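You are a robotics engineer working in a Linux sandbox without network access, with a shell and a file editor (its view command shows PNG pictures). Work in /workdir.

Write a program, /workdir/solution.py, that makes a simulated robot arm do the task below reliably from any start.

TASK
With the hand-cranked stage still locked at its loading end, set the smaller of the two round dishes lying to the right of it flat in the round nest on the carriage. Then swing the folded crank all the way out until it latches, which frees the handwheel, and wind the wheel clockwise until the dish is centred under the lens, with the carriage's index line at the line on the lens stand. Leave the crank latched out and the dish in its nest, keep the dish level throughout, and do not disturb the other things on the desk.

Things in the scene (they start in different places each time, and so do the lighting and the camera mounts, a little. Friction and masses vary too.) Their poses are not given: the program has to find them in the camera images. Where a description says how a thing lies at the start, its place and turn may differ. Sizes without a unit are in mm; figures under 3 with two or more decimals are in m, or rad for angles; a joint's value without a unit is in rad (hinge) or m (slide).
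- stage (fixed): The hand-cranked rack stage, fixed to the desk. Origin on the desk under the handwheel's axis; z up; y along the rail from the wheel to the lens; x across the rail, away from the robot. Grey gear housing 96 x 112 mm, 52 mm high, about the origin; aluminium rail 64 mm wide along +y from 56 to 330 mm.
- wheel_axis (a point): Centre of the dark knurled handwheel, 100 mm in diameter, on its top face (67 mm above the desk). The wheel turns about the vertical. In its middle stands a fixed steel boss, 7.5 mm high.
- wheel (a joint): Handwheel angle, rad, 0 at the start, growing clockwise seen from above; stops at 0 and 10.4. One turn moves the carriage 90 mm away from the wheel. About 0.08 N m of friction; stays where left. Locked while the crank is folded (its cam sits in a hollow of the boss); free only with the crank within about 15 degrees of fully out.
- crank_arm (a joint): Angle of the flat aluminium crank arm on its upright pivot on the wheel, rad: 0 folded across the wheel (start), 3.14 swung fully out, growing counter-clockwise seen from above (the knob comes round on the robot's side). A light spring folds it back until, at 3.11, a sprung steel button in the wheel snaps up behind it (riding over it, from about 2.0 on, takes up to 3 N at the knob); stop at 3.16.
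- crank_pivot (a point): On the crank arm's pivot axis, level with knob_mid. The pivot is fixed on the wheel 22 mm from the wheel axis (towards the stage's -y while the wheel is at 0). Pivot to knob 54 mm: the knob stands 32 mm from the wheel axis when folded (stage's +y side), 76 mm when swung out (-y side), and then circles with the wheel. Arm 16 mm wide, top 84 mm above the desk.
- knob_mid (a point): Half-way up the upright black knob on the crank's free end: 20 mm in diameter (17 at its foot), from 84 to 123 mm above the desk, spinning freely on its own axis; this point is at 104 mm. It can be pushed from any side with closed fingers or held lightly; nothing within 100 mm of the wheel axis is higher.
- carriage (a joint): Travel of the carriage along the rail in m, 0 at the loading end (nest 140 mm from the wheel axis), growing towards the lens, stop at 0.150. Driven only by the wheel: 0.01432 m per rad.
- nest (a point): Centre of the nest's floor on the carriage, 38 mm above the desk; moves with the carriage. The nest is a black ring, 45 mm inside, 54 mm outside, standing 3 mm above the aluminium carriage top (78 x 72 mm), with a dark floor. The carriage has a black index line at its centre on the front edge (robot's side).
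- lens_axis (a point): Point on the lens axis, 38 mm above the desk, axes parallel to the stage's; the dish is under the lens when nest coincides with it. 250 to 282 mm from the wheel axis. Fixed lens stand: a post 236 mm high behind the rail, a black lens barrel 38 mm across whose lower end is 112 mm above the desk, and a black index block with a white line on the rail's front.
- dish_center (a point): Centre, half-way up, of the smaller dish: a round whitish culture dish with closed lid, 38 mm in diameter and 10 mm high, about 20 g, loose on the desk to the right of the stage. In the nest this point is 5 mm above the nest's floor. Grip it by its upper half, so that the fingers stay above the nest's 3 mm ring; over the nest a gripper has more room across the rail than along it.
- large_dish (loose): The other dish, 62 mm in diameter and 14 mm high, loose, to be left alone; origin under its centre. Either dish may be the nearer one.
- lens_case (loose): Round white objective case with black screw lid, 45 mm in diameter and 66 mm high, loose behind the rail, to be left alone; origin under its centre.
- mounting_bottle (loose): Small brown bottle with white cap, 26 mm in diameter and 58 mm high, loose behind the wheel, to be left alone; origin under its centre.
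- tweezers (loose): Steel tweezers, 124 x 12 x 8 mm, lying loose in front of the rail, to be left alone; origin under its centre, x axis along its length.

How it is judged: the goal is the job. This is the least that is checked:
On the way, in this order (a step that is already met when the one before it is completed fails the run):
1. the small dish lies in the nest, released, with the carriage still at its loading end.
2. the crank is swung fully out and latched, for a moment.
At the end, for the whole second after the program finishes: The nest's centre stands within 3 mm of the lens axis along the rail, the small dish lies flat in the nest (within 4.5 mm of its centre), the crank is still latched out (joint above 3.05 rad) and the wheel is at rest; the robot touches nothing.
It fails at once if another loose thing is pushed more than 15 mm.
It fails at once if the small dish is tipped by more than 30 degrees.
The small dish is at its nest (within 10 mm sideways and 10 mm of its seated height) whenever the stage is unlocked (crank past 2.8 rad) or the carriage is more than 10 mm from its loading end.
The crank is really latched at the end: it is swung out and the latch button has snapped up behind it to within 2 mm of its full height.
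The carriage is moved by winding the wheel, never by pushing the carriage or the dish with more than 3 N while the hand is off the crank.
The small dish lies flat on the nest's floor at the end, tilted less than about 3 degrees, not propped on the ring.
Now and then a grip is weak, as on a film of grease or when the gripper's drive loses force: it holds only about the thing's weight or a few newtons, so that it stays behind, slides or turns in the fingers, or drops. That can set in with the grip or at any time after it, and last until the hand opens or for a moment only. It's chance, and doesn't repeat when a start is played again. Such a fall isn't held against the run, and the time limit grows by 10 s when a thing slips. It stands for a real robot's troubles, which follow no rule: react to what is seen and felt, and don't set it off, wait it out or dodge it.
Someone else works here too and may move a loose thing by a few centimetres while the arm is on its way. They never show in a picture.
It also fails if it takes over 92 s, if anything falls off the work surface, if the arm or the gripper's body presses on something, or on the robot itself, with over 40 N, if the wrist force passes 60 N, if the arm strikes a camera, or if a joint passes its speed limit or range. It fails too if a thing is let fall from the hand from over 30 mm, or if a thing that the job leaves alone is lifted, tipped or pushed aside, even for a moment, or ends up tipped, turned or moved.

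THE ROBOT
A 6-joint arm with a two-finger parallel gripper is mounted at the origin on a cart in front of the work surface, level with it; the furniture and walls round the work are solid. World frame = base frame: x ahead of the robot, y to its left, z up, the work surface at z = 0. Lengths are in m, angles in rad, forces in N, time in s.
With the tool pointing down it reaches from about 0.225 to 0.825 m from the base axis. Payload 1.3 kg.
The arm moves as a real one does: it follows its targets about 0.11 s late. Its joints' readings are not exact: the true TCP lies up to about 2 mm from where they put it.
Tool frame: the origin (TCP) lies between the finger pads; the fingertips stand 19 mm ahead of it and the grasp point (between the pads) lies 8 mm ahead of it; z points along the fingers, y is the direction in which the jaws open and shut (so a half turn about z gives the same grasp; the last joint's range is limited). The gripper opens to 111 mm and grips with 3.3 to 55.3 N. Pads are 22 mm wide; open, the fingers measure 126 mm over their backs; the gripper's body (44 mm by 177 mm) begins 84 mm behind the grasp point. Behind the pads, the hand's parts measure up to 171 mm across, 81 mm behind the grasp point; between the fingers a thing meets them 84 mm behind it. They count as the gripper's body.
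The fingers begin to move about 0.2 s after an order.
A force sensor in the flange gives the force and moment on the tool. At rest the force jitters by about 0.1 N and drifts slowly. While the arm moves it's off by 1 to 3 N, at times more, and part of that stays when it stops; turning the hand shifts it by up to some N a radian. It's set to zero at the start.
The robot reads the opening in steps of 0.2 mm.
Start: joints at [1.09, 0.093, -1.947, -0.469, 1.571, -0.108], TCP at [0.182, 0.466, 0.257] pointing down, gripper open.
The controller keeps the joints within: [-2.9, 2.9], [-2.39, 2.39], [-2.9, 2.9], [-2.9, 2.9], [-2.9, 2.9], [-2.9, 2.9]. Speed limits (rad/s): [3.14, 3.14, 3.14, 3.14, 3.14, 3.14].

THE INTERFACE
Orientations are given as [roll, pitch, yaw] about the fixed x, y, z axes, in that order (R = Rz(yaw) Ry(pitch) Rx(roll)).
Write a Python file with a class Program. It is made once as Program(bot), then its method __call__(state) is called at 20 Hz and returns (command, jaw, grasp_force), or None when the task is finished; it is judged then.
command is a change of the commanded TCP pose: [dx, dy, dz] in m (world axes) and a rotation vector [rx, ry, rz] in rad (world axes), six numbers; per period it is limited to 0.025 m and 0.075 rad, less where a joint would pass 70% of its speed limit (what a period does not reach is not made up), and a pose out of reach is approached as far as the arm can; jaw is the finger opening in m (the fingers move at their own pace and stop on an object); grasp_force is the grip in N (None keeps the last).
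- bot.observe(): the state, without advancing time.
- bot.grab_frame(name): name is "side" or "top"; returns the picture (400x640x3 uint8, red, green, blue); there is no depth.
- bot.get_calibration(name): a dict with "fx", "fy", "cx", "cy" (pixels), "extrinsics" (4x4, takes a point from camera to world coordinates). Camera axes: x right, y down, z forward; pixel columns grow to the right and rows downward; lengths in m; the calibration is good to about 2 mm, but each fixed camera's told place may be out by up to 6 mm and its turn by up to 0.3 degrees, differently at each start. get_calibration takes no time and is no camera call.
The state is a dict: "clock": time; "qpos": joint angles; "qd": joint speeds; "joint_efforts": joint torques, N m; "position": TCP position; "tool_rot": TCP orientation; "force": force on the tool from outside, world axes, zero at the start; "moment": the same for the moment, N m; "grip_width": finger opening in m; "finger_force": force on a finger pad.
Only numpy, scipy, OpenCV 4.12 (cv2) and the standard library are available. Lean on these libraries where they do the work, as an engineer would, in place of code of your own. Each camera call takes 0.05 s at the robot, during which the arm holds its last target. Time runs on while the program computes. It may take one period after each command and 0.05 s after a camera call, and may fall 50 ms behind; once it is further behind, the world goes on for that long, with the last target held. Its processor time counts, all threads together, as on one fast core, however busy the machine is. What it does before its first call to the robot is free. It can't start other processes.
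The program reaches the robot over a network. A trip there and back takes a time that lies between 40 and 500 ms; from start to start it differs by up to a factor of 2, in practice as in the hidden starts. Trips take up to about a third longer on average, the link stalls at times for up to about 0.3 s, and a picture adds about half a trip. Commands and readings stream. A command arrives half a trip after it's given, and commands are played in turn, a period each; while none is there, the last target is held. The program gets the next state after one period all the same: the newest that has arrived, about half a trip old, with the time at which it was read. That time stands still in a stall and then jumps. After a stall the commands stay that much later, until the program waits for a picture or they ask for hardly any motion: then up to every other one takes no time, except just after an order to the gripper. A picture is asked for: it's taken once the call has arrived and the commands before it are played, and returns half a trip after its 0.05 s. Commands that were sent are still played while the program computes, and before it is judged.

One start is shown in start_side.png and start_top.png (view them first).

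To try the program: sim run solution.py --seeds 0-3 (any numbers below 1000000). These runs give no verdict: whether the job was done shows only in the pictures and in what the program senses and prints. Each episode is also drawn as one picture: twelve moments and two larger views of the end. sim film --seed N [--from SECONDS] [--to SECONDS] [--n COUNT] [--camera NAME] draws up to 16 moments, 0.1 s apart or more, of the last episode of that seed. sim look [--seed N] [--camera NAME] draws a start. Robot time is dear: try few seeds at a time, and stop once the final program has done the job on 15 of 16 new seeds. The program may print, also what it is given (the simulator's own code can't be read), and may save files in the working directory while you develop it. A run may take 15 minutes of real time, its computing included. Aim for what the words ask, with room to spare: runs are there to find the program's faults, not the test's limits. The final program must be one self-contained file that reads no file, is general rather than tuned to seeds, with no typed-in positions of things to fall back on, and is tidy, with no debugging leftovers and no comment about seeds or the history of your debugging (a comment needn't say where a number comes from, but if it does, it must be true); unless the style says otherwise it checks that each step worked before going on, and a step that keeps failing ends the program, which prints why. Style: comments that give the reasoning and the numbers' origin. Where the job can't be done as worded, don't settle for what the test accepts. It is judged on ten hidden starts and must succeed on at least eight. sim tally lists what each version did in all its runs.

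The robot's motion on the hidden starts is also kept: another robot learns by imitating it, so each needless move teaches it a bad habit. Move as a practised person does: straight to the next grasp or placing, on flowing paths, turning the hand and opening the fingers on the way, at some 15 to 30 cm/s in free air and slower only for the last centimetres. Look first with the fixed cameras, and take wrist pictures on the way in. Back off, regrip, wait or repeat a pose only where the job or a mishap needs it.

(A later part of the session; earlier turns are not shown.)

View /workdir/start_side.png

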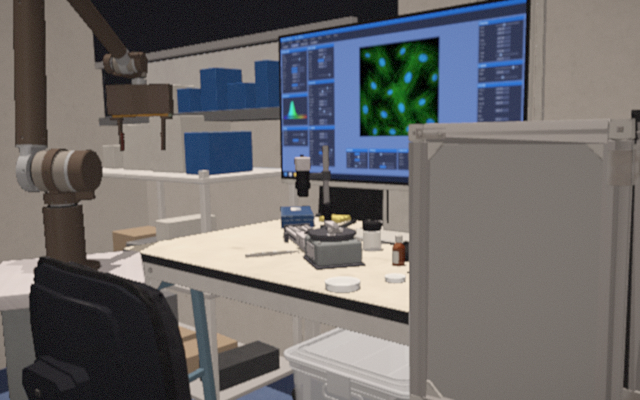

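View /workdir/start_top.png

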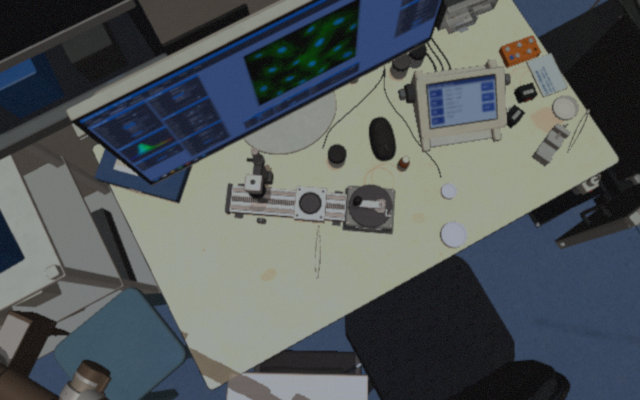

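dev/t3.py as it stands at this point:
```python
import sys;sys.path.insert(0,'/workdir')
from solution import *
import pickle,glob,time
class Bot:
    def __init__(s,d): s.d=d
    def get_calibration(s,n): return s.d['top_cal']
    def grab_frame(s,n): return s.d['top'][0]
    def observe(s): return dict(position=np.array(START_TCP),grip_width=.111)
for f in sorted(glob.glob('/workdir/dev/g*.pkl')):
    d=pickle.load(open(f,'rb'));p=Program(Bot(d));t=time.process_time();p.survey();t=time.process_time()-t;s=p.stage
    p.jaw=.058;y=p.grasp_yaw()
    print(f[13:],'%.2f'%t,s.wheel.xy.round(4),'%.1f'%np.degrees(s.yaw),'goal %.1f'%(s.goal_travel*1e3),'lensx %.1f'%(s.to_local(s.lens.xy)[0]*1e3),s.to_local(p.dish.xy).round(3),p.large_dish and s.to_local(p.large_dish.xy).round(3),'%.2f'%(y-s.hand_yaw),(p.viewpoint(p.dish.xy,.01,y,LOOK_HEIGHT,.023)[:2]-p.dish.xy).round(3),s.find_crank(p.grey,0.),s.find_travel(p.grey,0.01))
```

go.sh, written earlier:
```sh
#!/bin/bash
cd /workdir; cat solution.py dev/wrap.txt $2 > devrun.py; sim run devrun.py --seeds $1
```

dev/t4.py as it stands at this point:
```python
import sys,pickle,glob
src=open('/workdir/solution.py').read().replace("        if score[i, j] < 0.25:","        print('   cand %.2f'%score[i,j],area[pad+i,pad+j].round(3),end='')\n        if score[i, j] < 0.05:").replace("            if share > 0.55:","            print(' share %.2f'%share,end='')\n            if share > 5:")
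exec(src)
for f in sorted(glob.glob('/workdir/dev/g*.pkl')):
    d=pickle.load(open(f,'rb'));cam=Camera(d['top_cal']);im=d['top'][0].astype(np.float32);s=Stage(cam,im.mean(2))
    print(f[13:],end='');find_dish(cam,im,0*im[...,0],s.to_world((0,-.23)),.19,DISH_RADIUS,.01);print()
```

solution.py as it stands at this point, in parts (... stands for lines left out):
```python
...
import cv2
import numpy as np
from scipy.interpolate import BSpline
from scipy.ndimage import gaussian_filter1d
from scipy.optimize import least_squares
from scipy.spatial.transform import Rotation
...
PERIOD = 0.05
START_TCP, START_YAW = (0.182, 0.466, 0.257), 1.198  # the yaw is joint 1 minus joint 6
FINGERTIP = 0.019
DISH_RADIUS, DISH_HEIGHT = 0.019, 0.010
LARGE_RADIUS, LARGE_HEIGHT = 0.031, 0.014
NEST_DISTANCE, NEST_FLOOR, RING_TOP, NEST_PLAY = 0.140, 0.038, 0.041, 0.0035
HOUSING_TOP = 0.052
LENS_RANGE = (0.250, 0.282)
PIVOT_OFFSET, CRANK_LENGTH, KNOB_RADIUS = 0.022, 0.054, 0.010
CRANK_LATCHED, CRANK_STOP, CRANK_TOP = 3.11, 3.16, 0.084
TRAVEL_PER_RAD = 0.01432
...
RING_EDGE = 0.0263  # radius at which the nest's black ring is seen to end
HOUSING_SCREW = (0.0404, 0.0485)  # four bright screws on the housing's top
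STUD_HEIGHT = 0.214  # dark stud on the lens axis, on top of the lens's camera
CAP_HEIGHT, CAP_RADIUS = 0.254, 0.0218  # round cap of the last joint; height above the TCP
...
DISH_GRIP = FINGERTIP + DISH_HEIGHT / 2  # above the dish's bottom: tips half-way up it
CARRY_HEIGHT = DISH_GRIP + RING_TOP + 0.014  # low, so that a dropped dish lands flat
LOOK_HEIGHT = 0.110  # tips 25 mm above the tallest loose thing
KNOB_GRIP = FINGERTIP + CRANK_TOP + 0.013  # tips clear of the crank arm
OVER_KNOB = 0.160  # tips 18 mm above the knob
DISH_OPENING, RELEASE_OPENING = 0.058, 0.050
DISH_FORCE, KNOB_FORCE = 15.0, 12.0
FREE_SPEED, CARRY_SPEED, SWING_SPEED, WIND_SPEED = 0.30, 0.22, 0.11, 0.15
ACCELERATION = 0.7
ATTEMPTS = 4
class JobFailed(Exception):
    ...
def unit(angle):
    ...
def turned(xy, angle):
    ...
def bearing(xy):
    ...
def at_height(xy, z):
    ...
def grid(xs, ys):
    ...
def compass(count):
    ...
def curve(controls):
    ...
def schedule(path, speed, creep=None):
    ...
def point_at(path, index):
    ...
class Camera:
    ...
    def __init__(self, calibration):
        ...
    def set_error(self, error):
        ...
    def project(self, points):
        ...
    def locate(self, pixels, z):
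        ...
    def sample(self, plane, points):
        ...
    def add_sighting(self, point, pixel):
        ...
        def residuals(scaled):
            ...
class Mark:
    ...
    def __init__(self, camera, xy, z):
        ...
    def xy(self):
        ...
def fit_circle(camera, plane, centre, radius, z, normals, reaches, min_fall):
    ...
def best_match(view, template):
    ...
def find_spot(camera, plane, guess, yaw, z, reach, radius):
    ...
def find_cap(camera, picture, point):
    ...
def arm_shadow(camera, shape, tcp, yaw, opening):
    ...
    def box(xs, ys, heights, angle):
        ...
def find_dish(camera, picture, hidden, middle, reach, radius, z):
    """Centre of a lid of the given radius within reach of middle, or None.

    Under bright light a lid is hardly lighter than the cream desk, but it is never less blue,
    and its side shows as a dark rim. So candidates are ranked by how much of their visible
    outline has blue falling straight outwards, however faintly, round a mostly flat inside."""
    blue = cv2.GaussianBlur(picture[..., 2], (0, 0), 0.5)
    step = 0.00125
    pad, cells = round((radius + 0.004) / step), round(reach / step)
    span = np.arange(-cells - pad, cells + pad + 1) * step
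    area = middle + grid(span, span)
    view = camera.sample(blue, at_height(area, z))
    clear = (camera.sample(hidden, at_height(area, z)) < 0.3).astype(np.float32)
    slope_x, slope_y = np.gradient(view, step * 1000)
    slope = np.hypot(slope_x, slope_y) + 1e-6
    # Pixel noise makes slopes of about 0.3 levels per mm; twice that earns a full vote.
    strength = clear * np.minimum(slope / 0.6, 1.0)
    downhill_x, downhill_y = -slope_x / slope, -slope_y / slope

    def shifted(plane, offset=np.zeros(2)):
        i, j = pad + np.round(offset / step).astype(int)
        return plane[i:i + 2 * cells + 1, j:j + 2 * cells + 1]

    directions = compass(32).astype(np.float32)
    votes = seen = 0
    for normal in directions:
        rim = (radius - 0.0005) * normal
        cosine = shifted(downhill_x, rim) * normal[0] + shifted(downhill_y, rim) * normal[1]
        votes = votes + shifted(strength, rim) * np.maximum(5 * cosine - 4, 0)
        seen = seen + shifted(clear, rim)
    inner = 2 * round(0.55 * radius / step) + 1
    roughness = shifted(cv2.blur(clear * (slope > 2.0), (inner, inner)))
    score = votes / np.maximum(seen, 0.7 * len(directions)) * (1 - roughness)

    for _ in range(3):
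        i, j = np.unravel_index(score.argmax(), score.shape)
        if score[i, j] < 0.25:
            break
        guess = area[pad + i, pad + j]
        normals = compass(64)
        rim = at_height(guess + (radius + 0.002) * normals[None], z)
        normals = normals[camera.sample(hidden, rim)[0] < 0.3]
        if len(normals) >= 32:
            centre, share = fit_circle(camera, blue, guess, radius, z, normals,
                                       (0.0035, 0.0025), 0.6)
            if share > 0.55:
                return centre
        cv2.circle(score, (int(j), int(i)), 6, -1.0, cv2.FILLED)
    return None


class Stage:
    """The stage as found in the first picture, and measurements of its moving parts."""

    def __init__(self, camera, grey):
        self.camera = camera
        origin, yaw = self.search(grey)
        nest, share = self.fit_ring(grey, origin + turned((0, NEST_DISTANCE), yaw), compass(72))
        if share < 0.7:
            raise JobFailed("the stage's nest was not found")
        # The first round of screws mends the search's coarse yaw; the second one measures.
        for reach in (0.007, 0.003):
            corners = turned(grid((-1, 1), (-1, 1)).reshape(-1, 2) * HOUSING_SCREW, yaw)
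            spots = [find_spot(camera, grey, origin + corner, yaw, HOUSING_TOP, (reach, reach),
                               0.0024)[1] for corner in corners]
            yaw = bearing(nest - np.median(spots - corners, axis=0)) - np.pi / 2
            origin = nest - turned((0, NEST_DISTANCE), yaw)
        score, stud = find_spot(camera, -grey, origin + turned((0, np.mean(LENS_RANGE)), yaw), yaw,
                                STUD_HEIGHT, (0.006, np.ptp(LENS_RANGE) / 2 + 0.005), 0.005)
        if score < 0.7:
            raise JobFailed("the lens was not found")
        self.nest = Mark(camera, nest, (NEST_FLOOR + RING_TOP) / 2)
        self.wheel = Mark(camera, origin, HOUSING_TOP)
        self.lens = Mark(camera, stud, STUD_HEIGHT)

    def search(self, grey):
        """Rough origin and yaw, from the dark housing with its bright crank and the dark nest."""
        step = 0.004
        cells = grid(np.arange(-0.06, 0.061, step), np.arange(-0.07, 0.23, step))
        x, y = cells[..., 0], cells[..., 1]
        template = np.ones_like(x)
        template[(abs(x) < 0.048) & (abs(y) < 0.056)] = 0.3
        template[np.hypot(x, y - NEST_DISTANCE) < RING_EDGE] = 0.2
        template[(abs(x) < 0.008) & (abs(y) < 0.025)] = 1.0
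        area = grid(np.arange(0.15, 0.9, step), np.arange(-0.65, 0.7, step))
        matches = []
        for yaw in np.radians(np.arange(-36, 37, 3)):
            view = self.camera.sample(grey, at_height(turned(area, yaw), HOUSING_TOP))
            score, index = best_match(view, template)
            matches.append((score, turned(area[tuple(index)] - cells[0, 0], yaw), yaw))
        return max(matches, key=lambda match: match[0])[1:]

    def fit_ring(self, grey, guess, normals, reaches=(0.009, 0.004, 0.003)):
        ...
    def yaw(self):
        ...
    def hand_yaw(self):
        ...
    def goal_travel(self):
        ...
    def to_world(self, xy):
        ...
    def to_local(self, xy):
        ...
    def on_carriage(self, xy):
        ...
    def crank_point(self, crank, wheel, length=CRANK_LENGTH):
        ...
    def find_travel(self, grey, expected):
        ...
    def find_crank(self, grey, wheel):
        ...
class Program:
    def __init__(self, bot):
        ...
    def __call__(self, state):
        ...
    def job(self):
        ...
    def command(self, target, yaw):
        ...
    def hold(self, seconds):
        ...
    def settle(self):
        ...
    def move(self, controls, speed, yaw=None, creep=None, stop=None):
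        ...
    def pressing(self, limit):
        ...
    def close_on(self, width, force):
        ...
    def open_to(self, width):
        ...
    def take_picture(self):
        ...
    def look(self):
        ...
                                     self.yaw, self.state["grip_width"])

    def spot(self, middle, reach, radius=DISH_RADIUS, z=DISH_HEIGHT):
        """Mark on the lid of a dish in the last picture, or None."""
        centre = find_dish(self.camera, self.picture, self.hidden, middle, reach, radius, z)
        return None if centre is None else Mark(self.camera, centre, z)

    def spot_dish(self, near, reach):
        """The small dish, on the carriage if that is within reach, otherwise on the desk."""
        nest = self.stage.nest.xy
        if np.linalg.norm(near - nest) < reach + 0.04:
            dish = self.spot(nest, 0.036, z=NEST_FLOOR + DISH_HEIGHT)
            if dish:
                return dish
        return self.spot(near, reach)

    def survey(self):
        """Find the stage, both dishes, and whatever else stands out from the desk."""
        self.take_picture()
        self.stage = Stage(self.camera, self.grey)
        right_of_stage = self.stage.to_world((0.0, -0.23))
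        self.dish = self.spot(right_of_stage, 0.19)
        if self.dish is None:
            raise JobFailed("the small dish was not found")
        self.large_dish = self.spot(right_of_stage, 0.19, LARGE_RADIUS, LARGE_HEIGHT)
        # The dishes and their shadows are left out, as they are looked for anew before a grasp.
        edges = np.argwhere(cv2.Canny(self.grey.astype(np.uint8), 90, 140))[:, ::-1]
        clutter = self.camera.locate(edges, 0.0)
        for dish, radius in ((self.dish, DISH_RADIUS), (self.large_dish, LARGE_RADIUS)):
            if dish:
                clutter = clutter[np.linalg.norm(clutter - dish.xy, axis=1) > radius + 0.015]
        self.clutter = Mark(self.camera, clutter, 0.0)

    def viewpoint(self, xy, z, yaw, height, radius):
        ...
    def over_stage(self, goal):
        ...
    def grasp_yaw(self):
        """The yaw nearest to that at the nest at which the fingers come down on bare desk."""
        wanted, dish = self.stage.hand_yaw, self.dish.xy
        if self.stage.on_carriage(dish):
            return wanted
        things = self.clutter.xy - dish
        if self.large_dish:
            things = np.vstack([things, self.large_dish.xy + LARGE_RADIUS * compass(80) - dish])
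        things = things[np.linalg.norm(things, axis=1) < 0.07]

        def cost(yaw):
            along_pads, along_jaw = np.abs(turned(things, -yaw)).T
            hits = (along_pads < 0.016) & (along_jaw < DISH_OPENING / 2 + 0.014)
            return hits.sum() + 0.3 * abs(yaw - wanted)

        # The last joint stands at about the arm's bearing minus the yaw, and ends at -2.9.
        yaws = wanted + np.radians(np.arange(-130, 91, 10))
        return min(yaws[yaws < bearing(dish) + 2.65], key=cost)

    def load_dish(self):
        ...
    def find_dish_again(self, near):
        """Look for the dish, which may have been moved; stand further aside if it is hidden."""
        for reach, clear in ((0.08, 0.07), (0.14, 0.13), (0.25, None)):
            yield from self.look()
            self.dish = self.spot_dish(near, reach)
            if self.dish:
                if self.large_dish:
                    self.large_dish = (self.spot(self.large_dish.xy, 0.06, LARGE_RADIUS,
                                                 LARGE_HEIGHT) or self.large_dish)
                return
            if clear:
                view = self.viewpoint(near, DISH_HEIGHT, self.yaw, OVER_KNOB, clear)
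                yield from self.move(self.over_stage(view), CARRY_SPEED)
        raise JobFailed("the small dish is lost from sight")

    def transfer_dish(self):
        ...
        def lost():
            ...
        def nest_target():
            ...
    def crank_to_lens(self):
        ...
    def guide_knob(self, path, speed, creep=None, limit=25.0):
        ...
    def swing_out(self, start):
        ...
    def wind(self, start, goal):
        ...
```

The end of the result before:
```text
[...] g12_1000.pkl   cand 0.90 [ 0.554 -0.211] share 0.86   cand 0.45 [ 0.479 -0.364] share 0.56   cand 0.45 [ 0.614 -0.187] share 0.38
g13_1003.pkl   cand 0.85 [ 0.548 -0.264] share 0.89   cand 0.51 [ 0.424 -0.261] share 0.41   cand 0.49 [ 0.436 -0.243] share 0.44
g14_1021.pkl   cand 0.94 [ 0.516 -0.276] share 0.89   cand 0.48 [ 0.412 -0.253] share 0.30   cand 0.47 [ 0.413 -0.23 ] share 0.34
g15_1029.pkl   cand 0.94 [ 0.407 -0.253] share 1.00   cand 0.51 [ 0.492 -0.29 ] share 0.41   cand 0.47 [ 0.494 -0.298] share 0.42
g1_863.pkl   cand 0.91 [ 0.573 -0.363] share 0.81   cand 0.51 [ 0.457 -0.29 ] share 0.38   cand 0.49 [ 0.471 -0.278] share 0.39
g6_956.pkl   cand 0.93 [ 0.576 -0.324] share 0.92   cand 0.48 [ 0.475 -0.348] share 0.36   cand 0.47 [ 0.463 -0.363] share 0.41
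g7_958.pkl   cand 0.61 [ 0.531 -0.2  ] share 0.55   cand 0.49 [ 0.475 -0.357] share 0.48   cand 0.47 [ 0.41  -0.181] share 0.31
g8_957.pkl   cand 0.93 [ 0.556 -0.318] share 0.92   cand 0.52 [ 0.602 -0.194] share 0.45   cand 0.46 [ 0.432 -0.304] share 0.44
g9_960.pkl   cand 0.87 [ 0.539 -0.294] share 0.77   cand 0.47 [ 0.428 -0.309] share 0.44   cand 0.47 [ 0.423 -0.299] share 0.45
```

```bash
cd /workdir; cat > dev/t5.py <<'E'
import sys,pickle,glob
sys.path.insert(0,'/workdir')
from solution import *
rows=[]
for f,c in (('g10_989',(.592,-.297)),('g7_958',(.531,-.2)),('g11_992',(.585,-.254))):
    d=pickle.load(open('/workdir/dev/'+f+'.pkl','rb'));cam=Camera(d['top_cal']);im=d['top'][0].astype(np.float32)
    c,sh=fit_circle(cam,cv2.GaussianBlur(im[...,2],(0,0),.5),np.array(c),.019,.01,compass(64),(.0035,.0025),.6);print(c,sh)
    sp=np.arange(.03,-.03,-.00015);r=[]
    for im in (im,np.mean(d['top'],0).astype(np.float32)):
      for ch in (0,2):
        v=cam.sample(np.ascontiguousarray(im[...,ch]),at_height(c+grid(sp,sp),.01));v=np.clip((v-np.median(v))*12+150,0,255).astype(np.uint8)
        v=cv2.cvtColor(v,8);cv2.circle(v,(200,200),int(19/.15),(0,0,255));r.append(v)
    rows.append(np.hstack(r))
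cv2.imwrite('/workdir/dev/a.png',np.vstack(rows))
E
python3 dev/t5.py
```

View /workdir/dev/a.png

```text
[ 0.59171484 -0.2956261 ] 0.390625
[ 0.53034784 -0.20055119] 0.640625
[ 0.58406914 -0.25377135] 0.828125
```

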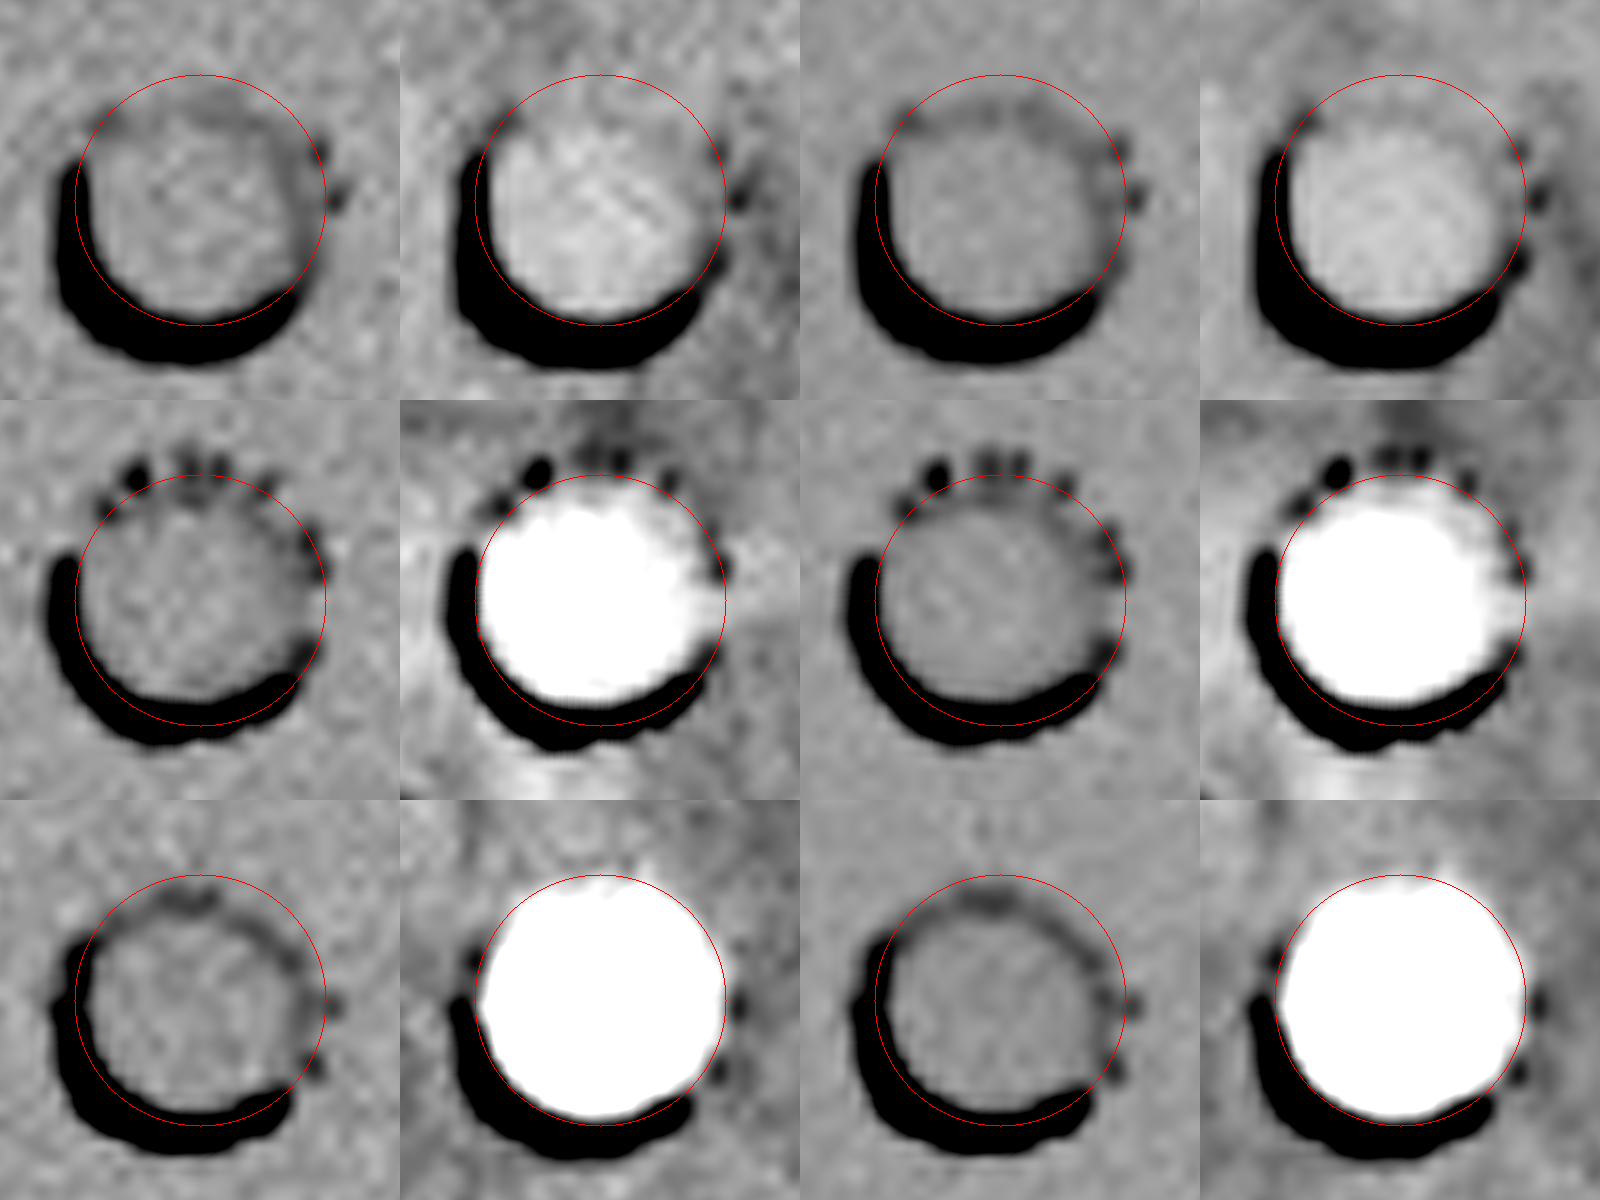

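```bash
cd /workdir; cat > dev/t4.py <<'E'
import sys,pickle,glob
src=open('/workdir/solution.py').read().replace("        if score[i, j] < 0.25:","        print('   cand %.2f'%score[i,j],area[pad+i,pad+j].round(3),end='')\n        if score[i, j] < 0.05:").replace("    for _ in range(3):\n        i, j","    out=[]\n    for _ in range(3):\n        i, j").replace("            if share > 0.55:","            print(' share %.2f'%share,end='');out.append(centre)\n            if share > 5:").replace("6, -1.0, cv2.FILLED)\n    return None","12, -1.0, cv2.FILLED)\n    return out[0]")
exec(src)
for f in sorted(glob.glob('/workdir/dev/g*.pkl')):
    d=pickle.load(open(f,'rb'));cam=Camera(d['top_cal']);im=d['top'][0].astype(np.float32);s=Stage(cam,im.mean(2))
    h=0*im[...,0]
    print(f[13:],'\n L',end='');c=find_dish(cam,im,h,s.to_world((0,-.23)),.19,LARGE_RADIUS,.014);print('\n S',end='')
    cv2.fillConvexPoly(h,cam.project(at_height(c+.035*compass(24),.012)).round().astype(np.int32),1)
    c=find_dish(cam,im,h,s.to_world((0,-.23)),.19,DISH_RADIUS,.01);print(s.to_local(c).round(3))
E
python3 dev/t4.py
```

```text
g0_864.pkl 
 L   cand 0.96 [ 0.525 -0.201] share 0.95   cand 0.56 [ 0.594 -0.175] share 0.56   cand 0.50 [ 0.605 -0.189] share 0.52
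 S   cand 0.94 [ 0.428 -0.265] share 0.92   cand 0.45 [ 0.589 -0.189] share 0.47   cand 0.44 [ 0.45  -0.127] share 0.28[-0.046 -0.213]
g10_989.pkl 
 L   cand 0.53 [ 0.6   -0.184] share 0.53   cand 0.49 [ 0.468 -0.324] share 0.39   cand 0.48 [ 0.423 -0.416] share 0.30
 S   cand 0.55 [ 0.593 -0.297] share 0.38   cand 0.47 [ 0.458 -0.323] share 0.33   cand 0.44 [ 0.462 -0.372] share 0.39[ 0.061 -0.169]
g11_992.pkl 
 L   cand 0.90 [ 0.458 -0.287] share 0.91   cand 0.49 [ 0.613 -0.196] share 0.42   cand 0.46 [ 0.602 -0.182] share 0.45
 S   cand 0.86 [ 0.585 -0.254] share 0.83   cand 0.48 [ 0.475 -0.356] share 0.48   cand 0.46 [ 0.42  -0.299] share 0.36[ 0.072 -0.178]
g12_1000.pkl 
 L   cand 0.84 [ 0.437 -0.207] share 0.75   cand 0.60 [ 0.6   -0.185] share 0.42   cand 0.48 [ 0.61 -0.2 ] share 0.58
 S   cand 0.90 [ 0.554 -0.211] share 0.86   cand 0.45 [ 0.479 -0.364] share 0.56   cand 0.45 [ 0.614 -0.187] share 0.38[ 0.059 -0.204]
g13_1003.pkl 
 L   cand 0.87 [ 0.431 -0.254] share 0.75   cand 0.44 [ 0.615 -0.201] share 0.55   cand 0.38 [ 0.315 -0.473] share 0.36
 S   cand 0.85 [ 0.548 -0.264] share 0.89   cand 0.44 [ 0.425 -0.299] share 0.33   cand 0.44 [ 0.595 -0.341] share 0.59[ 0.051 -0.158]
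g14_1021.pkl 
 L   cand 0.95 [ 0.417 -0.243] share 0.92   cand 0.57 [ 0.601 -0.18 ] share 0.56   cand 0.51 [ 0.61  -0.193] share 0.59
 S   cand 0.94 [ 0.516 -0.276] share 0.89   cand 0.43 [ 0.345 -0.17 ] share 0.33   cand 0.43 [ 0.47  -0.163] share 0.41[ 0.059 -0.187]
g15_1029.pkl 
 L   cand 0.95 [ 0.504 -0.293] share 1.00   cand 0.42 [ 0.603 -0.198] share 0.53   cand 0.39 [ 0.324 -0.46 ] share 0.36
 S   cand 0.94 [ 0.407 -0.253] share 1.00   cand 0.44 [ 0.587 -0.197] share 0.31   cand 0.42 [ 0.249 -0.27 ] share 0.48[-0.036 -0.178]
g1_863.pkl 
 L   cand 0.88 [ 0.464 -0.286] share 0.94   cand 0.42 [ 0.616 -0.198] share 0.50   cand 0.39 [ 0.677 -0.252] share 0.34
 S   cand 0.91 [ 0.573 -0.363] share 0.81   cand 0.45 [ 0.609 -0.186] share 0.48   cand 0.42 [ 0.423 -0.307] share 0.38[ 0.058 -0.216]
g6_956.pkl 
 L   cand 0.95 [ 0.471 -0.359] share 1.00   cand 0.54 [ 0.6   -0.185] share 0.53   cand 0.39 [ 0.607 -0.204] share 0.38
 S   cand 0.93 [ 0.576 -0.324] share 0.92   cand 0.42 [ 0.422 -0.312] share 0.34   cand 0.42 [ 0.617 -0.19 ] share 0.33[ 0.064 -0.181]
g7_958.pkl 
 L   cand 0.58 [ 0.592 -0.181] share 0.58   cand 0.53 [ 0.42  -0.182] share 0.52   cand 0.50 [ 0.604 -0.196] share 0.52
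 S   cand 0.61 [ 0.531 -0.2  ] share 0.55   cand 0.49 [ 0.475 -0.357] share 0.48   cand 0.47 [ 0.41  -0.181] share 0.31[ 0.061 -0.198]
g8_957.pkl 
 L   cand 0.94 [ 0.44  -0.299] share 0.83   cand 0.52 [ 0.604 -0.182] share 0.56   cand 0.41 [ 0.425 -0.409] share 0.31
 S   cand 0.93 [ 0.556 -0.318] share 0.92   cand 0.52 [ 0.602 -0.194] share 0.45   cand 0.45 [ 0.311 -0.411] share 0.50[ 0.065 -0.175]
g9_960.pkl 
 L   cand 0.95 [ 0.434 -0.302] share 0.80   cand 0.40 [ 0.31  -0.472] share 0.47   cand 0.39 [ 0.288 -0.259] share 0.36
 S   cand 0.87 [ 0.539 -0.294] share 0.77   cand 0.47 [ 0.594 -0.194] share 0.48   cand 0.43 [ 0.484 -0.259] share 0.41[ 0.062 -0.167]
```

```bash
cd /workdir; python3 - <<'E'
s=open('solution.py').read()
s=s.replace('''    # Pixel noise makes slopes of about 0.3 levels per mm; twice that earns a full vote.
    strength = clear * np.minimum(slope / 0.6, 1.0)
''','''    # Only the crest of an edge votes, and fully only if steeper than the desk's stains.
    strength = clear * (slope / np.maximum(cv2.dilate(slope, np.ones((3, 3))), 2.5)) ** 2
''').replace("np.maximum(5 * cosine - 4, 0)","np.maximum(8 * cosine - 7, 0)")
open('solution.py','w').write(s)
E
python3 dev/t4.py
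```

```text
g0_864.pkl 
 L   cand 0.81 [ 0.525 -0.201] share 0.95   cand 0.27 [ 0.596 -0.174] share 0.53   cand 0.17 [ 0.608 -0.191] share 0.48
 S   cand 0.71 [ 0.426 -0.265] share 0.95   cand 0.19 [ 0.603 -0.162] share 0.34   cand 0.14 [ 0.646 -0.152] share 0.42[-0.046 -0.213]
g10_989.pkl 
 L   cand 0.33 [ 0.468 -0.324] share 0.39   cand 0.22 [ 0.602 -0.182] share 0.45   cand 0.19 [ 0.613 -0.203] share 0.50
 S   cand 0.30 [ 0.592 -0.296] share 0.38   cand 0.20 [ 0.595 -0.171] share 0.41   cand 0.19 [ 0.615 -0.187] share 0.42[ 0.061 -0.169]
g11_992.pkl 
 L   cand 0.69 [ 0.458 -0.286] share 0.89   cand 0.21 [ 0.603 -0.183] share 0.55   cand 0.20 [ 0.613 -0.196] share 0.42
 S   cand 0.56 [ 0.585 -0.253] share 0.84   cand 0.20 [ 0.617 -0.181] share 0.42   cand 0.18 [ 0.422 -0.307] share 0.49[ 0.072 -0.178]
g12_1000.pkl 
 L   cand 0.52 [ 0.437 -0.207] share 0.75   cand 0.26 [ 0.6   -0.184] share 0.41   cand 0.23 [ 0.609 -0.199] share 0.47
 S   cand 0.66 [ 0.555 -0.211] share 0.92   cand 0.22 [ 0.613 -0.187] share 0.45   cand 0.16 [ 0.65  -0.161] share 0.36[ 0.059 -0.204]
g13_1003.pkl 
 L   cand 0.64 [ 0.431 -0.254] share 0.75   cand 0.18 [ 0.618 -0.201] share 0.53   cand 0.16 [ 0.384 -0.208] share 0.39
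 S   cand 0.58 [ 0.546 -0.263] share 0.88   cand 0.18 [ 0.618 -0.191] share 0.34   cand 0.16 [ 0.665 -0.284] share 0.36[ 0.051 -0.158]
g14_1021.pkl 
 L   cand 0.80 [ 0.417 -0.243] share 0.92   cand 0.28 [ 0.6   -0.178] share 0.52   cand 0.19 [ 0.61  -0.193] share 0.59
 S   cand 0.72 [ 0.516 -0.276] share 0.89   cand 0.19 [ 0.606 -0.167] share 0.25   cand 0.17 [ 0.613 -0.181] share 0.34[ 0.059 -0.187]
g15_1029.pkl 
 L   cand 0.78 [ 0.504 -0.293] share 1.00   cand 0.20 [ 0.604 -0.199] share 0.52   cand 0.16 [ 0.593 -0.184] share 0.47
 S   cand 0.70 [ 0.405 -0.253] share 0.98   cand 0.21 [ 0.609 -0.188] share 0.44   cand 0.17 [ 0.584 -0.194] share 0.30[-0.036 -0.177]
g1_863.pkl 
 L   cand 0.66 [ 0.466 -0.286] share 0.92   cand 0.18 [ 0.683 -0.252] share 0.28   cand 0.17 [ 0.613 -0.197] share 0.50
 S   cand 0.63 [ 0.572 -0.362] share 0.83   cand 0.20 [ 0.609 -0.186] share 0.48   cand 0.20 [ 0.674 -0.327] share 0.31[ 0.058 -0.216]
g6_956.pkl 
 L   cand 0.73 [ 0.471 -0.357] share 0.98   cand 0.25 [ 0.601 -0.185] share 0.55   cand 0.15 [ 0.702 -0.257] share 0.28
 S   cand 0.72 [ 0.576 -0.324] share 0.92   cand 0.17 [ 0.675 -0.329] share 0.30   cand 0.16 [ 0.615 -0.188] share 0.36[ 0.064 -0.181]
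g7_958.pkl 
 L   cand 0.30 [ 0.594 -0.18 ] share 0.52   cand 0.30 [ 0.422 -0.182] share 0.48   cand 0.27 [ 0.604 -0.196] share 0.52
 S   cand 0.31 [ 0.532 -0.198] share 0.50   cand 0.19 [ 0.414 -0.172] share 0.34   cand 0.18 [ 0.612 -0.211] share 0.58[ 0.062 -0.196]
g8_957.pkl 
 L   cand 0.72 [ 0.44  -0.301] share 0.86   cand 0.28 [ 0.604 -0.178] share 0.50   cand 0.14 [ 0.425 -0.411] share 0.30
 S   cand 0.69 [ 0.556 -0.318] share 0.92   cand 0.18 [ 0.445 -0.194] share 0.45   cand 0.17 [ 0.53  -0.236] share 0.31[ 0.065 -0.175]
g9_960.pkl 
 L   cand 0.68 [ 0.434 -0.302] share 0.80   cand 0.17 [ 0.596 -0.18 ] share 0.56   cand 0.13 [ 0.628 -0.291] share 0.28
 S   cand 0.62 [ 0.539 -0.294] share 0.77   cand 0.19 [ 0.604 -0.17 ] share 0.39   cand 0.16 [ 0.653 -0.234] share 0.28[ 0.062 -0.167]
```

```bash
cd /workdir; python3 - <<'E'
s=open('solution.py').read()
s=s.replace('''    view = camera.sample(blue, at_height(area, z))
''','''    # Red is mixed in for the search, as the desk's yellow stains show mostly in blue.
    view = camera.sample(cv2.GaussianBlur(picture[..., 0], (0, 0), 0.5) / 2 + blue / 2,
                         at_height(area, z))
''').replace("np.ones((3, 3))), 2.5)","np.ones((3, 3))), 3.0)")
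open('solution.py','w').write(s)
E
python3 dev/t4.py | cut -c1-135
```

```text
g0_864.pkl 
 L   cand 0.69 [ 0.525 -0.201] share 0.95   cand 0.26 [ 0.596 -0.174] share 0.53   cand 0.15 [ 0.388 -0.229] share 0.28
 S   cand 0.56 [ 0.426 -0.266] share 0.95   cand 0.18 [ 0.603 -0.162] share 0.34   cand 0.14 [ 0.646 -0.152] share 0.42[-0.046 -0.213]
g10_989.pkl 
 L   cand 0.30 [ 0.467 -0.326] share 0.41   cand 0.16 [ 0.418 -0.281] share 0.28   cand 0.15 [ 0.68  -0.254] share 0.31
 S   cand 0.27 [ 0.592 -0.296] share 0.38   cand 0.18 [ 0.673 -0.322] share 0.38   cand 0.17 [ 0.444 -0.351] share 0.42[ 0.061 -0.169]
g11_992.pkl 
 L   cand 0.42 [ 0.458 -0.286] share 0.89   cand 0.17 [ 0.682 -0.251] share 0.33   cand 0.16 [ 0.403 -0.251] share 0.31
 S   cand 0.28 [ 0.586 -0.254] share 0.78   cand 0.17 [ 0.661 -0.286] share 0.36   cand 0.16 [ 0.422 -0.307] share 0.49[ 0.071 -0.178]
g12_1000.pkl 
 L   cand 0.35 [ 0.438 -0.207] share 0.80   cand 0.16 [ 0.678 -0.254] share 0.33   cand 0.15 [ 0.373 -0.207] share 0.25
 S   cand 0.47 [ 0.555 -0.212] share 0.91   cand 0.15 [ 0.67  -0.329] share 0.45   cand 0.14 [ 0.657 -0.289] share 0.33[ 0.059 -0.204]
g13_1003.pkl 
 L   cand 0.41 [ 0.431 -0.254] share 0.75   cand 0.16 [ 0.384 -0.208] share 0.39   cand 0.15 [ 0.591 -0.143] share 0.39
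 S   cand 0.34 [ 0.546 -0.263] share 0.88   cand 0.15 [ 0.665 -0.284] share 0.36   cand 0.15 [ 0.411 -0.281] share 0.47[ 0.051 -0.158]
g14_1021.pkl 
 L   cand 0.70 [ 0.417 -0.243] share 0.92   cand 0.23 [ 0.601 -0.178] share 0.48   cand 0.18 [ 0.557 -0.125] share 0.31
 S   cand 0.59 [ 0.517 -0.275] share 0.88   cand 0.16 [ 0.615 -0.181] share 0.36   cand 0.16 [ 0.606 -0.167] share 0.25[ 0.059 -0.187]
g15_1029.pkl 
 L   cand 0.60 [ 0.504 -0.293] share 1.00   cand 0.18 [ 0.604 -0.198] share 0.48   cand 0.15 [ 0.448 -0.204] share 0.36
 S   cand 0.52 [ 0.405 -0.254] share 0.98   cand 0.20 [ 0.609 -0.188] share 0.44   cand 0.18 [ 0.587 -0.193] share 0.38[-0.036 -0.177]
g1_863.pkl 
 L   cand 0.39 [ 0.467 -0.286] share 0.88   cand 0.18 [ 0.683 -0.252] share 0.28   cand 0.15 [ 0.613 -0.197] share 0.50
 S   cand 0.36 [ 0.572 -0.362] share 0.83   cand 0.20 [ 0.674 -0.327] share 0.31   cand 0.19 [ 0.609 -0.186] share 0.48[ 0.058 -0.216]
g6_956.pkl 
 L   cand 0.59 [ 0.471 -0.357] share 0.98   cand 0.22 [ 0.601 -0.185] share 0.55   cand 0.15 [ 0.702 -0.257] share 0.28
 S   cand 0.58 [ 0.576 -0.324] share 0.92   cand 0.18 [ 0.675 -0.329] share 0.30   cand 0.16 [ 0.441 -0.35 ] share 0.55[ 0.064 -0.181]
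g7_958.pkl 
 L   cand 0.28 [ 0.422 -0.182] share 0.48   cand 0.15 [ 0.666 -0.253] share 0.30   cand 0.14 [ 0.594 -0.181] share 0.52
 S   cand 0.26 [ 0.532 -0.2  ] share 0.61   cand 0.17 [ 0.664 -0.323] share 0.38   cand 0.15 [ 0.416 -0.393] share 0.45[ 0.06  -0.198]
g8_957.pkl 
 L   cand 0.51 [ 0.44  -0.301] share 0.86   cand 0.27 [ 0.604 -0.178] share 0.50   cand 0.14 [ 0.404 -0.247] share 0.22
 S   cand 0.50 [ 0.556 -0.318] share 0.92   cand 0.17 [ 0.53  -0.236] share 0.31   cand 0.17 [ 0.445 -0.194] share 0.45[ 0.065 -0.175]
g9_960.pkl 
 L   cand 0.42 [ 0.434 -0.302] share 0.80   cand 0.13 [ 0.629 -0.29 ] share 0.28   cand 0.13 [ 0.396 -0.247] share 0.31
 S   cand 0.37 [ 0.54  -0.294] share 0.89   cand 0.14 [ 0.436 -0.341] share 0.25   cand 0.14 [ 0.635 -0.302] share 0.22[ 0.062 -0.167]
```

```bash
cd /workdir; python3 - <<'E'
s=open('solution.py').read()
a=s.index('    # Red is mixed in');b=s.index('    clear = (camera.sample(hidden')
s=s[:a]+'''    view, red = (camera.sample(plane, at_height(area, z)) for plane in (blue, picture[..., 0]))
'''+s[b:]
s=s.replace("np.ones((3, 3))), 3.0)","np.ones((3, 3))), 2.0)")
s=s.replace('''    score = votes / np.maximum(seen, 0.7 * len(directions)) * (1 - roughness)
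''','''    # The side wall that faces the camera is at least 15 levels darker than the lid; no stain is.
    facing = unit(bearing(camera.place[:2] - middle) + np.linspace(-1.1, 1.1, 9))
    wall = np.mean([np.clip((shifted(red, (radius - 0.004) * normal)
                             - shifted(red, (radius + 0.001) * normal)) / 15, 0, 1)
                    for normal in facing], axis=0)
    score = votes / np.maximum(seen, 0.7 * len(directions)) * (1 - roughness) * wall
''')
open('solution.py','w').write(s)
E
python3 dev/t4.py | cut -c1-135
```

```text
g0_864.pkl 
 L   cand 0.81 [ 0.525 -0.201] share 0.95   cand 0.10 [ 0.596 -0.172] share 0.56   cand 0.06 [ 0.415 -0.402] share 0.38
 S   cand 0.71 [ 0.426 -0.265] share 0.95   cand 0.08 [ 0.665 -0.319] share 0.39   cand 0.07 [ 0.45  -0.124] share 0.27[-0.046 -0.213]
g10_989.pkl 
 L   cand 0.33 [ 0.468 -0.324] share 0.39   cand 0.08 [ 0.603 -0.184] share 0.52   cand 0.07 [ 0.707 -0.318] share 0.27
 S   cand 0.29 [ 0.592 -0.296] share 0.38   cand 0.10 [ 0.678 -0.326] share 0.39   cand 0.10 [ 0.595 -0.172] share 0.33[ 0.061 -0.169]
g11_992.pkl 
 L   cand 0.69 [ 0.458 -0.286] share 0.89   cand 0.07 [ 0.707 -0.316] share 0.34   cand 0.06 [ 0.705 -0.249] share 0.36
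 S   cand 0.55 [ 0.585 -0.254] share 0.83   cand 0.08 [ 0.705 -0.304] share 0.45   cand 0.08 [ 0.376 -0.426] share 0.36[ 0.072 -0.178]
g12_1000.pkl 
 L   cand 0.51 [ 0.437 -0.207] share 0.75   cand 0.06 [ 0.678 -0.254] share 0.33   cand 0.06 [ 0.388 -0.43 ] share 0.31
 S   cand 0.66 [ 0.555 -0.211] share 0.92   cand 0.09 [ 0.672 -0.327] share 0.44   cand 0.07 [ 0.383 -0.42 ] share 0.34[ 0.059 -0.204]
g13_1003.pkl 
 L   cand 0.61 [ 0.431 -0.254] share 0.75   cand 0.08 [ 0.59  -0.144] share 0.41   cand 0.07 [ 0.618 -0.201] share 0.53
 S   cand 0.55 [ 0.546 -0.263] share 0.88   cand 0.08 [ 0.581 -0.138] share 0.30   cand 0.07 [ 0.388 -0.421] share 0.34[ 0.051 -0.158]
g14_1021.pkl 
 L   cand 0.78 [ 0.417 -0.243] share 0.92   cand 0.11 [ 0.557 -0.125] share 0.31   cand 0.11 [ 0.598 -0.177] share 0.55
 S   cand 0.72 [ 0.516 -0.276] share 0.89   cand 0.07 [ 0.423 -0.391] share 0.39   cand 0.07 [ 0.602 -0.165] share 0.31[ 0.059 -0.187]
g15_1029.pkl 
 L   cand 0.74 [ 0.504 -0.293] share 1.00   cand 0.09 [ 0.605 -0.199] share 0.48   cand 0.09 [ 0.55  -0.134] share 0.33
 S   cand 0.63 [ 0.405 -0.253] share 0.98   cand 0.14 [ 0.585 -0.193] share 0.34   cand 0.11 [ 0.608 -0.187] share 0.38[-0.036 -0.177]
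g1_863.pkl 
 L   cand 0.64 [ 0.466 -0.286] share 0.92   cand 0.14 [ 0.614 -0.197] share 0.50   cand 0.09 [ 0.683 -0.252] share 0.28
 S   cand 0.59 [ 0.572 -0.362] share 0.83   cand 0.16 [ 0.609 -0.186] share 0.48   cand 0.14 [ 0.677 -0.325] share 0.38[ 0.058 -0.216]
g6_956.pkl 
 L   cand 0.73 [ 0.471 -0.357] share 0.98   cand 0.10 [ 0.592 -0.187] share 0.33   cand 0.07 [ 0.703 -0.322] share 0.31
 S   cand 0.72 [ 0.576 -0.324] share 0.92   cand 0.11 [ 0.675 -0.329] share 0.30   cand 0.08 [ 0.441 -0.35 ] share 0.55[ 0.064 -0.181]
g7_958.pkl 
 L   cand 0.29 [ 0.422 -0.182] share 0.48   cand 0.06 [ 0.665 -0.336] share 0.31   cand 0.05 [ 0.399 -0.418] share 0.31
 S   cand 0.28 [ 0.531 -0.2  ] share 0.55   cand 0.09 [ 0.416 -0.392] share 0.44   cand 0.09 [ 0.664 -0.323] share 0.38[ 0.061 -0.198]
g8_957.pkl 
 L   cand 0.72 [ 0.44  -0.301] share 0.86   cand 0.24 [ 0.604 -0.178] share 0.50   cand 0.07 [ 0.532 -0.247] share 0.19
 S   cand 0.59 [ 0.556 -0.318] share 0.92   cand 0.12 [ 0.659 -0.232] share 0.44   cand 0.10 [ 0.53  -0.236] share 0.31[ 0.065 -0.175]
g9_960.pkl 
 L   cand 0.69 [ 0.434 -0.302] share 0.80   cand 0.06 [ 0.579 -0.164] share 0.31   cand 0.06 [ 0.393 -0.426] share 0.41
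 S   cand 0.62 [ 0.539 -0.294] share 0.77   cand 0.09 [ 0.569 -0.161] share 0.45   cand 0.08 [ 0.29  -0.472] share 0.45[ 0.062 -0.167]
```

```bash
cd /workdir; sed -i 's/^    cv2.fillConvexPoly(h,/    0 and cv2.fillConvexPoly(h,/' dev/t4.py; python3 dev/t4.py | grep " S"| cut -c1-135
python3 - <<'E'
s=open('solution.py').read()
a=s.index('    for _ in range(3):\n        i, j');b=s.index('class Stage:')
s=s[:a]+'''    # Lids score 0.28 to 0.8, depending on the light; other things up to 0.16.
    if score.max() < 0.2:
        return None
    i, j = np.unravel_index(score.argmax(), score.shape)
    guess, normals = area[pad + i, pad + j], compass(64)
    rim = at_height(guess + (radius + 0.002) * normals[None], z)
    normals = normals[camera.sample(hidden, rim)[0] < 0.3]
    if len(normals) < 32:
        return None
    return fit_circle(camera, blue, guess, radius, z, normals, (0.0035, 0.0025), 0.6)[0]


'''+s[b:]
open('solution.py','w').write(s)
E
python3 dev/t3.py
```

```text
 S   cand 0.71 [ 0.426 -0.265] share 0.95   cand 0.19 [ 0.515 -0.194] share 0.34   cand 0.08 [ 0.665 -0.319] share 0.39[-0.046 -0.213]
 S   cand 0.29 [ 0.592 -0.296] share 0.38   cand 0.18 [ 0.458 -0.317] share 0.28   cand 0.10 [ 0.678 -0.326] share 0.39[ 0.061 -0.169]
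 S   cand 0.55 [ 0.585 -0.254] share 0.83   cand 0.17 [ 0.45  -0.277] share 0.33   cand 0.08 [ 0.705 -0.304] share 0.45[ 0.072 -0.178]
 S   cand 0.66 [ 0.555 -0.211] share 0.92   cand 0.18 [ 0.429 -0.199] share 0.45   cand 0.09 [ 0.672 -0.327] share 0.44[ 0.059 -0.204]
 S   cand 0.55 [ 0.546 -0.263] share 0.88   cand 0.20 [ 0.421 -0.246] share 0.42   cand 0.09 [ 0.436 -0.243] share 0.44[ 0.051 -0.158]
 S   cand 0.72 [ 0.516 -0.276] share 0.89   cand 0.19 [ 0.41  -0.233] share 0.31   cand 0.11 [ 0.425 -0.232] share 0.38[ 0.059 -0.187]
 S   cand 0.63 [ 0.405 -0.253] share 0.98   cand 0.19 [ 0.497 -0.284] share 0.36   cand 0.14 [ 0.585 -0.193] share 0.34[-0.036 -0.177]
 S   cand 0.59 [ 0.572 -0.362] share 0.83   cand 0.18 [ 0.457 -0.277] share 0.33   cand 0.16 [ 0.609 -0.186] share 0.48[ 0.058 -0.216]
 S   cand 0.72 [ 0.576 -0.324] share 0.92   cand 0.19 [ 0.465 -0.347] share 0.33   cand 0.11 [ 0.675 -0.329] share 0.30[ 0.064 -0.181]
 S   cand 0.28 [ 0.531 -0.2  ] share 0.55   cand 0.15 [ 0.414 -0.172] share 0.34   cand 0.09 [ 0.416 -0.392] share 0.44[ 0.061 -0.198]
 S   cand 0.59 [ 0.556 -0.318] share 0.92   cand 0.17 [ 0.432 -0.291] share 0.39   cand 0.12 [ 0.659 -0.232] share 0.44[ 0.065 -0.175]
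 S   cand 0.62 [ 0.539 -0.294] share 0.77   cand 0.19 [ 0.428 -0.291] share 0.30   cand 0.09 [ 0.569 -0.161] share 0.45[ 0.062 -0.167]
g0_864.pkl 0.26 [ 0.4343 -0.0472] 10.2 goal 122.4 lensx -0.4 [-0.046 -0.213] [ 0.062 -0.167] -0.35 [-0.029 -0.019] 0.0 9.011695642109983e-05
g10_989.pkl 0.23 [ 0.5264 -0.1281] 1.6 goal 141.6 lensx 5.6 [ 0.061 -0.169] [-0.065 -0.196] 0.00 [-0.039 -0.031] 0.1 -3.621859998729768e-05
g11_992.pkl 0.23 [ 0.4979 -0.0828] 4.8 goal 121.6 lensx -0.8 [ 0.072 -0.178] [-0.057 -0.199] 0.00 [-0.034 -0.03 ] 0.0 -0.0001251781835518328
g12_1000.pkl 0.24 [ 0.4728 -0.0152] 6.6 goal 122.0 lensx 0.0 [ 0.059 -0.204] [-0.057 -0.187] 0.00 [-0.036 -0.035] 0.0 -1.579187294020279e-05
g13_1003.pkl 0.23 [ 0.5174 -0.0991] -8.1 goal 126.8 lensx 4.4 [ 0.051 -0.158] [-0.064 -0.165] 0.00 [-0.039 -0.032] 0.12 4.579731685698483e-05
g14_1021.pkl 0.23 [ 0.4763 -0.0833] -5.7 goal 113.6 lensx 0.0 [ 0.059 -0.187] [-0.043 -0.165] 0.00 [-0.036 -0.027] 0.0 4.502068314024695e-05
g15_1029.pkl 0.24 [ 0.4745 -0.0857] -10.7 goal 138.8 lensx -0.4 [-0.036 -0.177] [ 0.068 -0.198] -0.17 [-0.034 -0.022] 0.0 -0.00018247441874523585
g1_863.pkl 0.23 [ 0.5476 -0.1399] -8.9 goal 138.8 lensx 6.0 [ 0.058 -0.216] [-0.058 -0.157] 0.00 [-0.029 -0.019] 0.12 6.953045534802076e-06
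g6_956.pkl 0.23 [ 0.5056 -0.1456] 2.0 goal 124.4 lensx 0.0 [ 0.064 -0.181] [-0.041 -0.21 ] 0.17 [-0.033 -0.023] 0.0 0.00010784347845148518
g7_958.pkl 0.24 [ 0.4378 -0.0152] 9.6 goal 119.2 lensx 0.4 [ 0.061 -0.198] [-0.045 -0.162] 0.00 [-0.036 -0.035] 0.0 -7.88273844372837e-05
g8_957.pkl 0.24 [ 0.5207 -0.135 ] -9.6 goal 132.0 lensx -0.8 [ 0.065 -0.175] [-0.052 -0.177] 0.00 [-0.037 -0.026] 0.04 0.00011076784713272517
g9_960.pkl 0.23 [ 0.4983 -0.1204] -7.0 goal 135.2 lensx -0.4 [ 0.062 -0.167] [-0.042 -0.188] 0.00 [-0.036 -0.027] 0.0 2.2672794037667404e-05
```

```bash
cd /workdir; python3 - <<'E'
s=open('solution.py').read()
a=s.index('        # The first round of screws');b=s.index('        score, stud = find_spot')
s=s[:a]+'''        # With the nest known, only the yaw is left: turn the housing about the nest until its
        # four screws fall on small bright spots.
        spots = cv2.GaussianBlur(cv2.morphologyEx(grey, cv2.MORPH_TOPHAT, np.ones((5, 5))), (0, 0), 0.7)
        screws = grid((-1, 1), (-1, 1)).reshape(-1, 2) * HOUSING_SCREW - (0, NEST_DISTANCE)
        yaws = yaw + np.radians(np.arange(-10, 10, 0.05))
        places = nest + np.array([turned(screws, angle) for angle in yaws])
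        brightness = np.maximum(camera.sample(spots, at_height(places, HOUSING_TOP)), 0)
        yaw = yaws[np.sqrt(brightness).sum(axis=1).argmax()]
        origin = nest - turned((0, NEST_DISTANCE), yaw)
'''+s[b:]
s=s.replace("np.radians(np.arange(-36, 37, 3))","np.radians(np.arange(-36, 37, 4))")
a=s.index('    def spot_dish(');b=s.index('    def survey(')
s=s[:a]+'''    def spot_large_dish(self, near, reach):
        """Find the large dish and blank it out, as a part of its rim can pass for the small one."""
        found = self.spot(near, reach, LARGE_RADIUS, LARGE_HEIGHT)
        if found:
            self.large_dish = found
            rim = at_height(found.xy + (LARGE_RADIUS + 0.003) * compass(24), LARGE_HEIGHT)
            cv2.fillConvexPoly(self.hidden, self.camera.project(rim).round().astype(np.int32), 1)

    def spot_dish(self, near, reach):
        """The small dish, on the carriage if that is within reach, otherwise on the desk."""
        nest = self.stage.nest.xy
        if np.linalg.norm(near - nest) < reach + 0.04:
            dish = self.spot(nest, 0.036, z=NEST_FLOOR + DISH_HEIGHT)
            if dish:
                return dish
        if self.large_dish:
            self.spot_large_dish(self.large_dish.xy, 0.06)
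        return self.spot(near, reach)

'''+s[b:]
s=s.replace('''        self.dish = self.spot(right_of_stage, 0.19)
''','''        self.spot_large_dish(right_of_stage, 0.19)
        self.dish = self.spot(right_of_stage, 0.19)
''').replace('''        self.large_dish = self.spot(right_of_stage, 0.19, LARGE_RADIUS, LARGE_HEIGHT)
''','').replace('''                if self.large_dish:
                    self.large_dish = (self.spot(self.large_dish.xy, 0.06, LARGE_RADIUS,
                                                 LARGE_HEIGHT) or self.large_dish)
''','')
open('solution.py','w').write(s)
E
python3 dev/t3.py; dev/go.sh 0
```

```text
g0_864.pkl 0.22 [ 0.4343 -0.0472] 10.2 goal 122.4 lensx -0.4 [-0.046 -0.213] [ 0.062 -0.167] -0.35 [-0.029 -0.019] 0.0 4.226457167200646e-05
g10_989.pkl 0.20 [ 0.5207 -0.1282] -0.7 goal 141.6 lensx -0.4 [ 0.073 -0.167] [-0.051 -0.198] 0.00 [-0.039 -0.031] 0.0 -5.796655733785717e-06
g11_992.pkl 0.20 [ 0.498  -0.0828] 4.8 goal 121.6 lensx -0.8 [ 0.071 -0.178] [-0.057 -0.199] 0.00 [-0.034 -0.03 ] 0.0 -4.9405643021171186e-05
g12_1000.pkl 0.21 [ 0.4726 -0.0153] 6.5 goal 122.0 lensx -0.0 [ 0.06  -0.204] [-0.057 -0.187] 0.00 [-0.036 -0.035] 0.0 -3.7407419131369595e-05
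g13_1003.pkl 0.20 [ 0.5125 -0.0983] -10.1 goal 126.8 lensx -0.0 [ 0.062 -0.156] [-0.053 -0.167] 0.00 [-0.039 -0.032] 0.04 3.221433670686257e-05
g14_1021.pkl 0.20 [ 0.4763 -0.0833] -5.7 goal 113.2 lensx -0.4 [ 0.059 -0.187] [-0.043 -0.165] 0.00 [-0.036 -0.027] 0.0 -1.6916538234426126e-05
g15_1029.pkl 0.19 [ 0.4748 -0.0858] -10.6 goal 138.8 lensx 0.0 [-0.037 -0.177] [ 0.067 -0.198] -0.17 [-0.034 -0.022] 0.0 -0.00015526395348877637
g1_863.pkl 0.20 [ 0.5416 -0.1388] -11.4 goal 138.8 lensx -0.0 [ 0.073 -0.213] [-0.045 -0.159] 0.00 [-0.029 -0.019] 0.02 8.664019995418729e-05
g6_956.pkl 0.19 [ 0.5054 -0.1456] 1.9 goal 124.4 lensx 0.0 [ 0.065 -0.181] [-0.041 -0.21 ] 0.17 [-0.033 -0.023] 0.0 7.267549420130274e-05
g7_958.pkl 0.21 [ 0.4376 -0.0153] 9.5 goal 119.2 lensx 0.0 [ 0.061 -0.198] [-0.045 -0.162] 0.00 [-0.036 -0.035] 0.0 -3.671626444262195e-05
g8_957.pkl 0.20 [ 0.5203 -0.1349] -9.7 goal 132.0 lensx -1.2 [ 0.066 -0.175] [-0.051 -0.177] 0.00 [-0.037 -0.026] 0.04 7.166910025305863e-05
g9_960.pkl 0.20 [ 0.4979 -0.1203] -7.2 goal 135.2 lensx -0.8 [ 0.063 -0.166] [-0.041 -0.188] 0.00 [-0.036 -0.027] 0.0 2.2263304663651258e-06
seed 0: ran (24.68 s, 0.24 s of it while the program computed)
  peaks (forces smoothed over 0.04 s; joint_speed as a share of its limit): {'wrist_N': 11.2, 'joint_speed': 0.3}
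  printed:
      t=4.7 dish [ 0.569 -0.361] moved mm [-0.3 -0.7] cam corr [-2.4  1.6]
      t=12.4 dish-nest (stage xy, mm) [1.1 1.2] sightings 3 / 3
    DBG final 0.138763583618868 0.1387194071334187 3.16
      log 26253760
seed 0 drawn, picture: /workdir/pics/film_14_0.png
1 run
```

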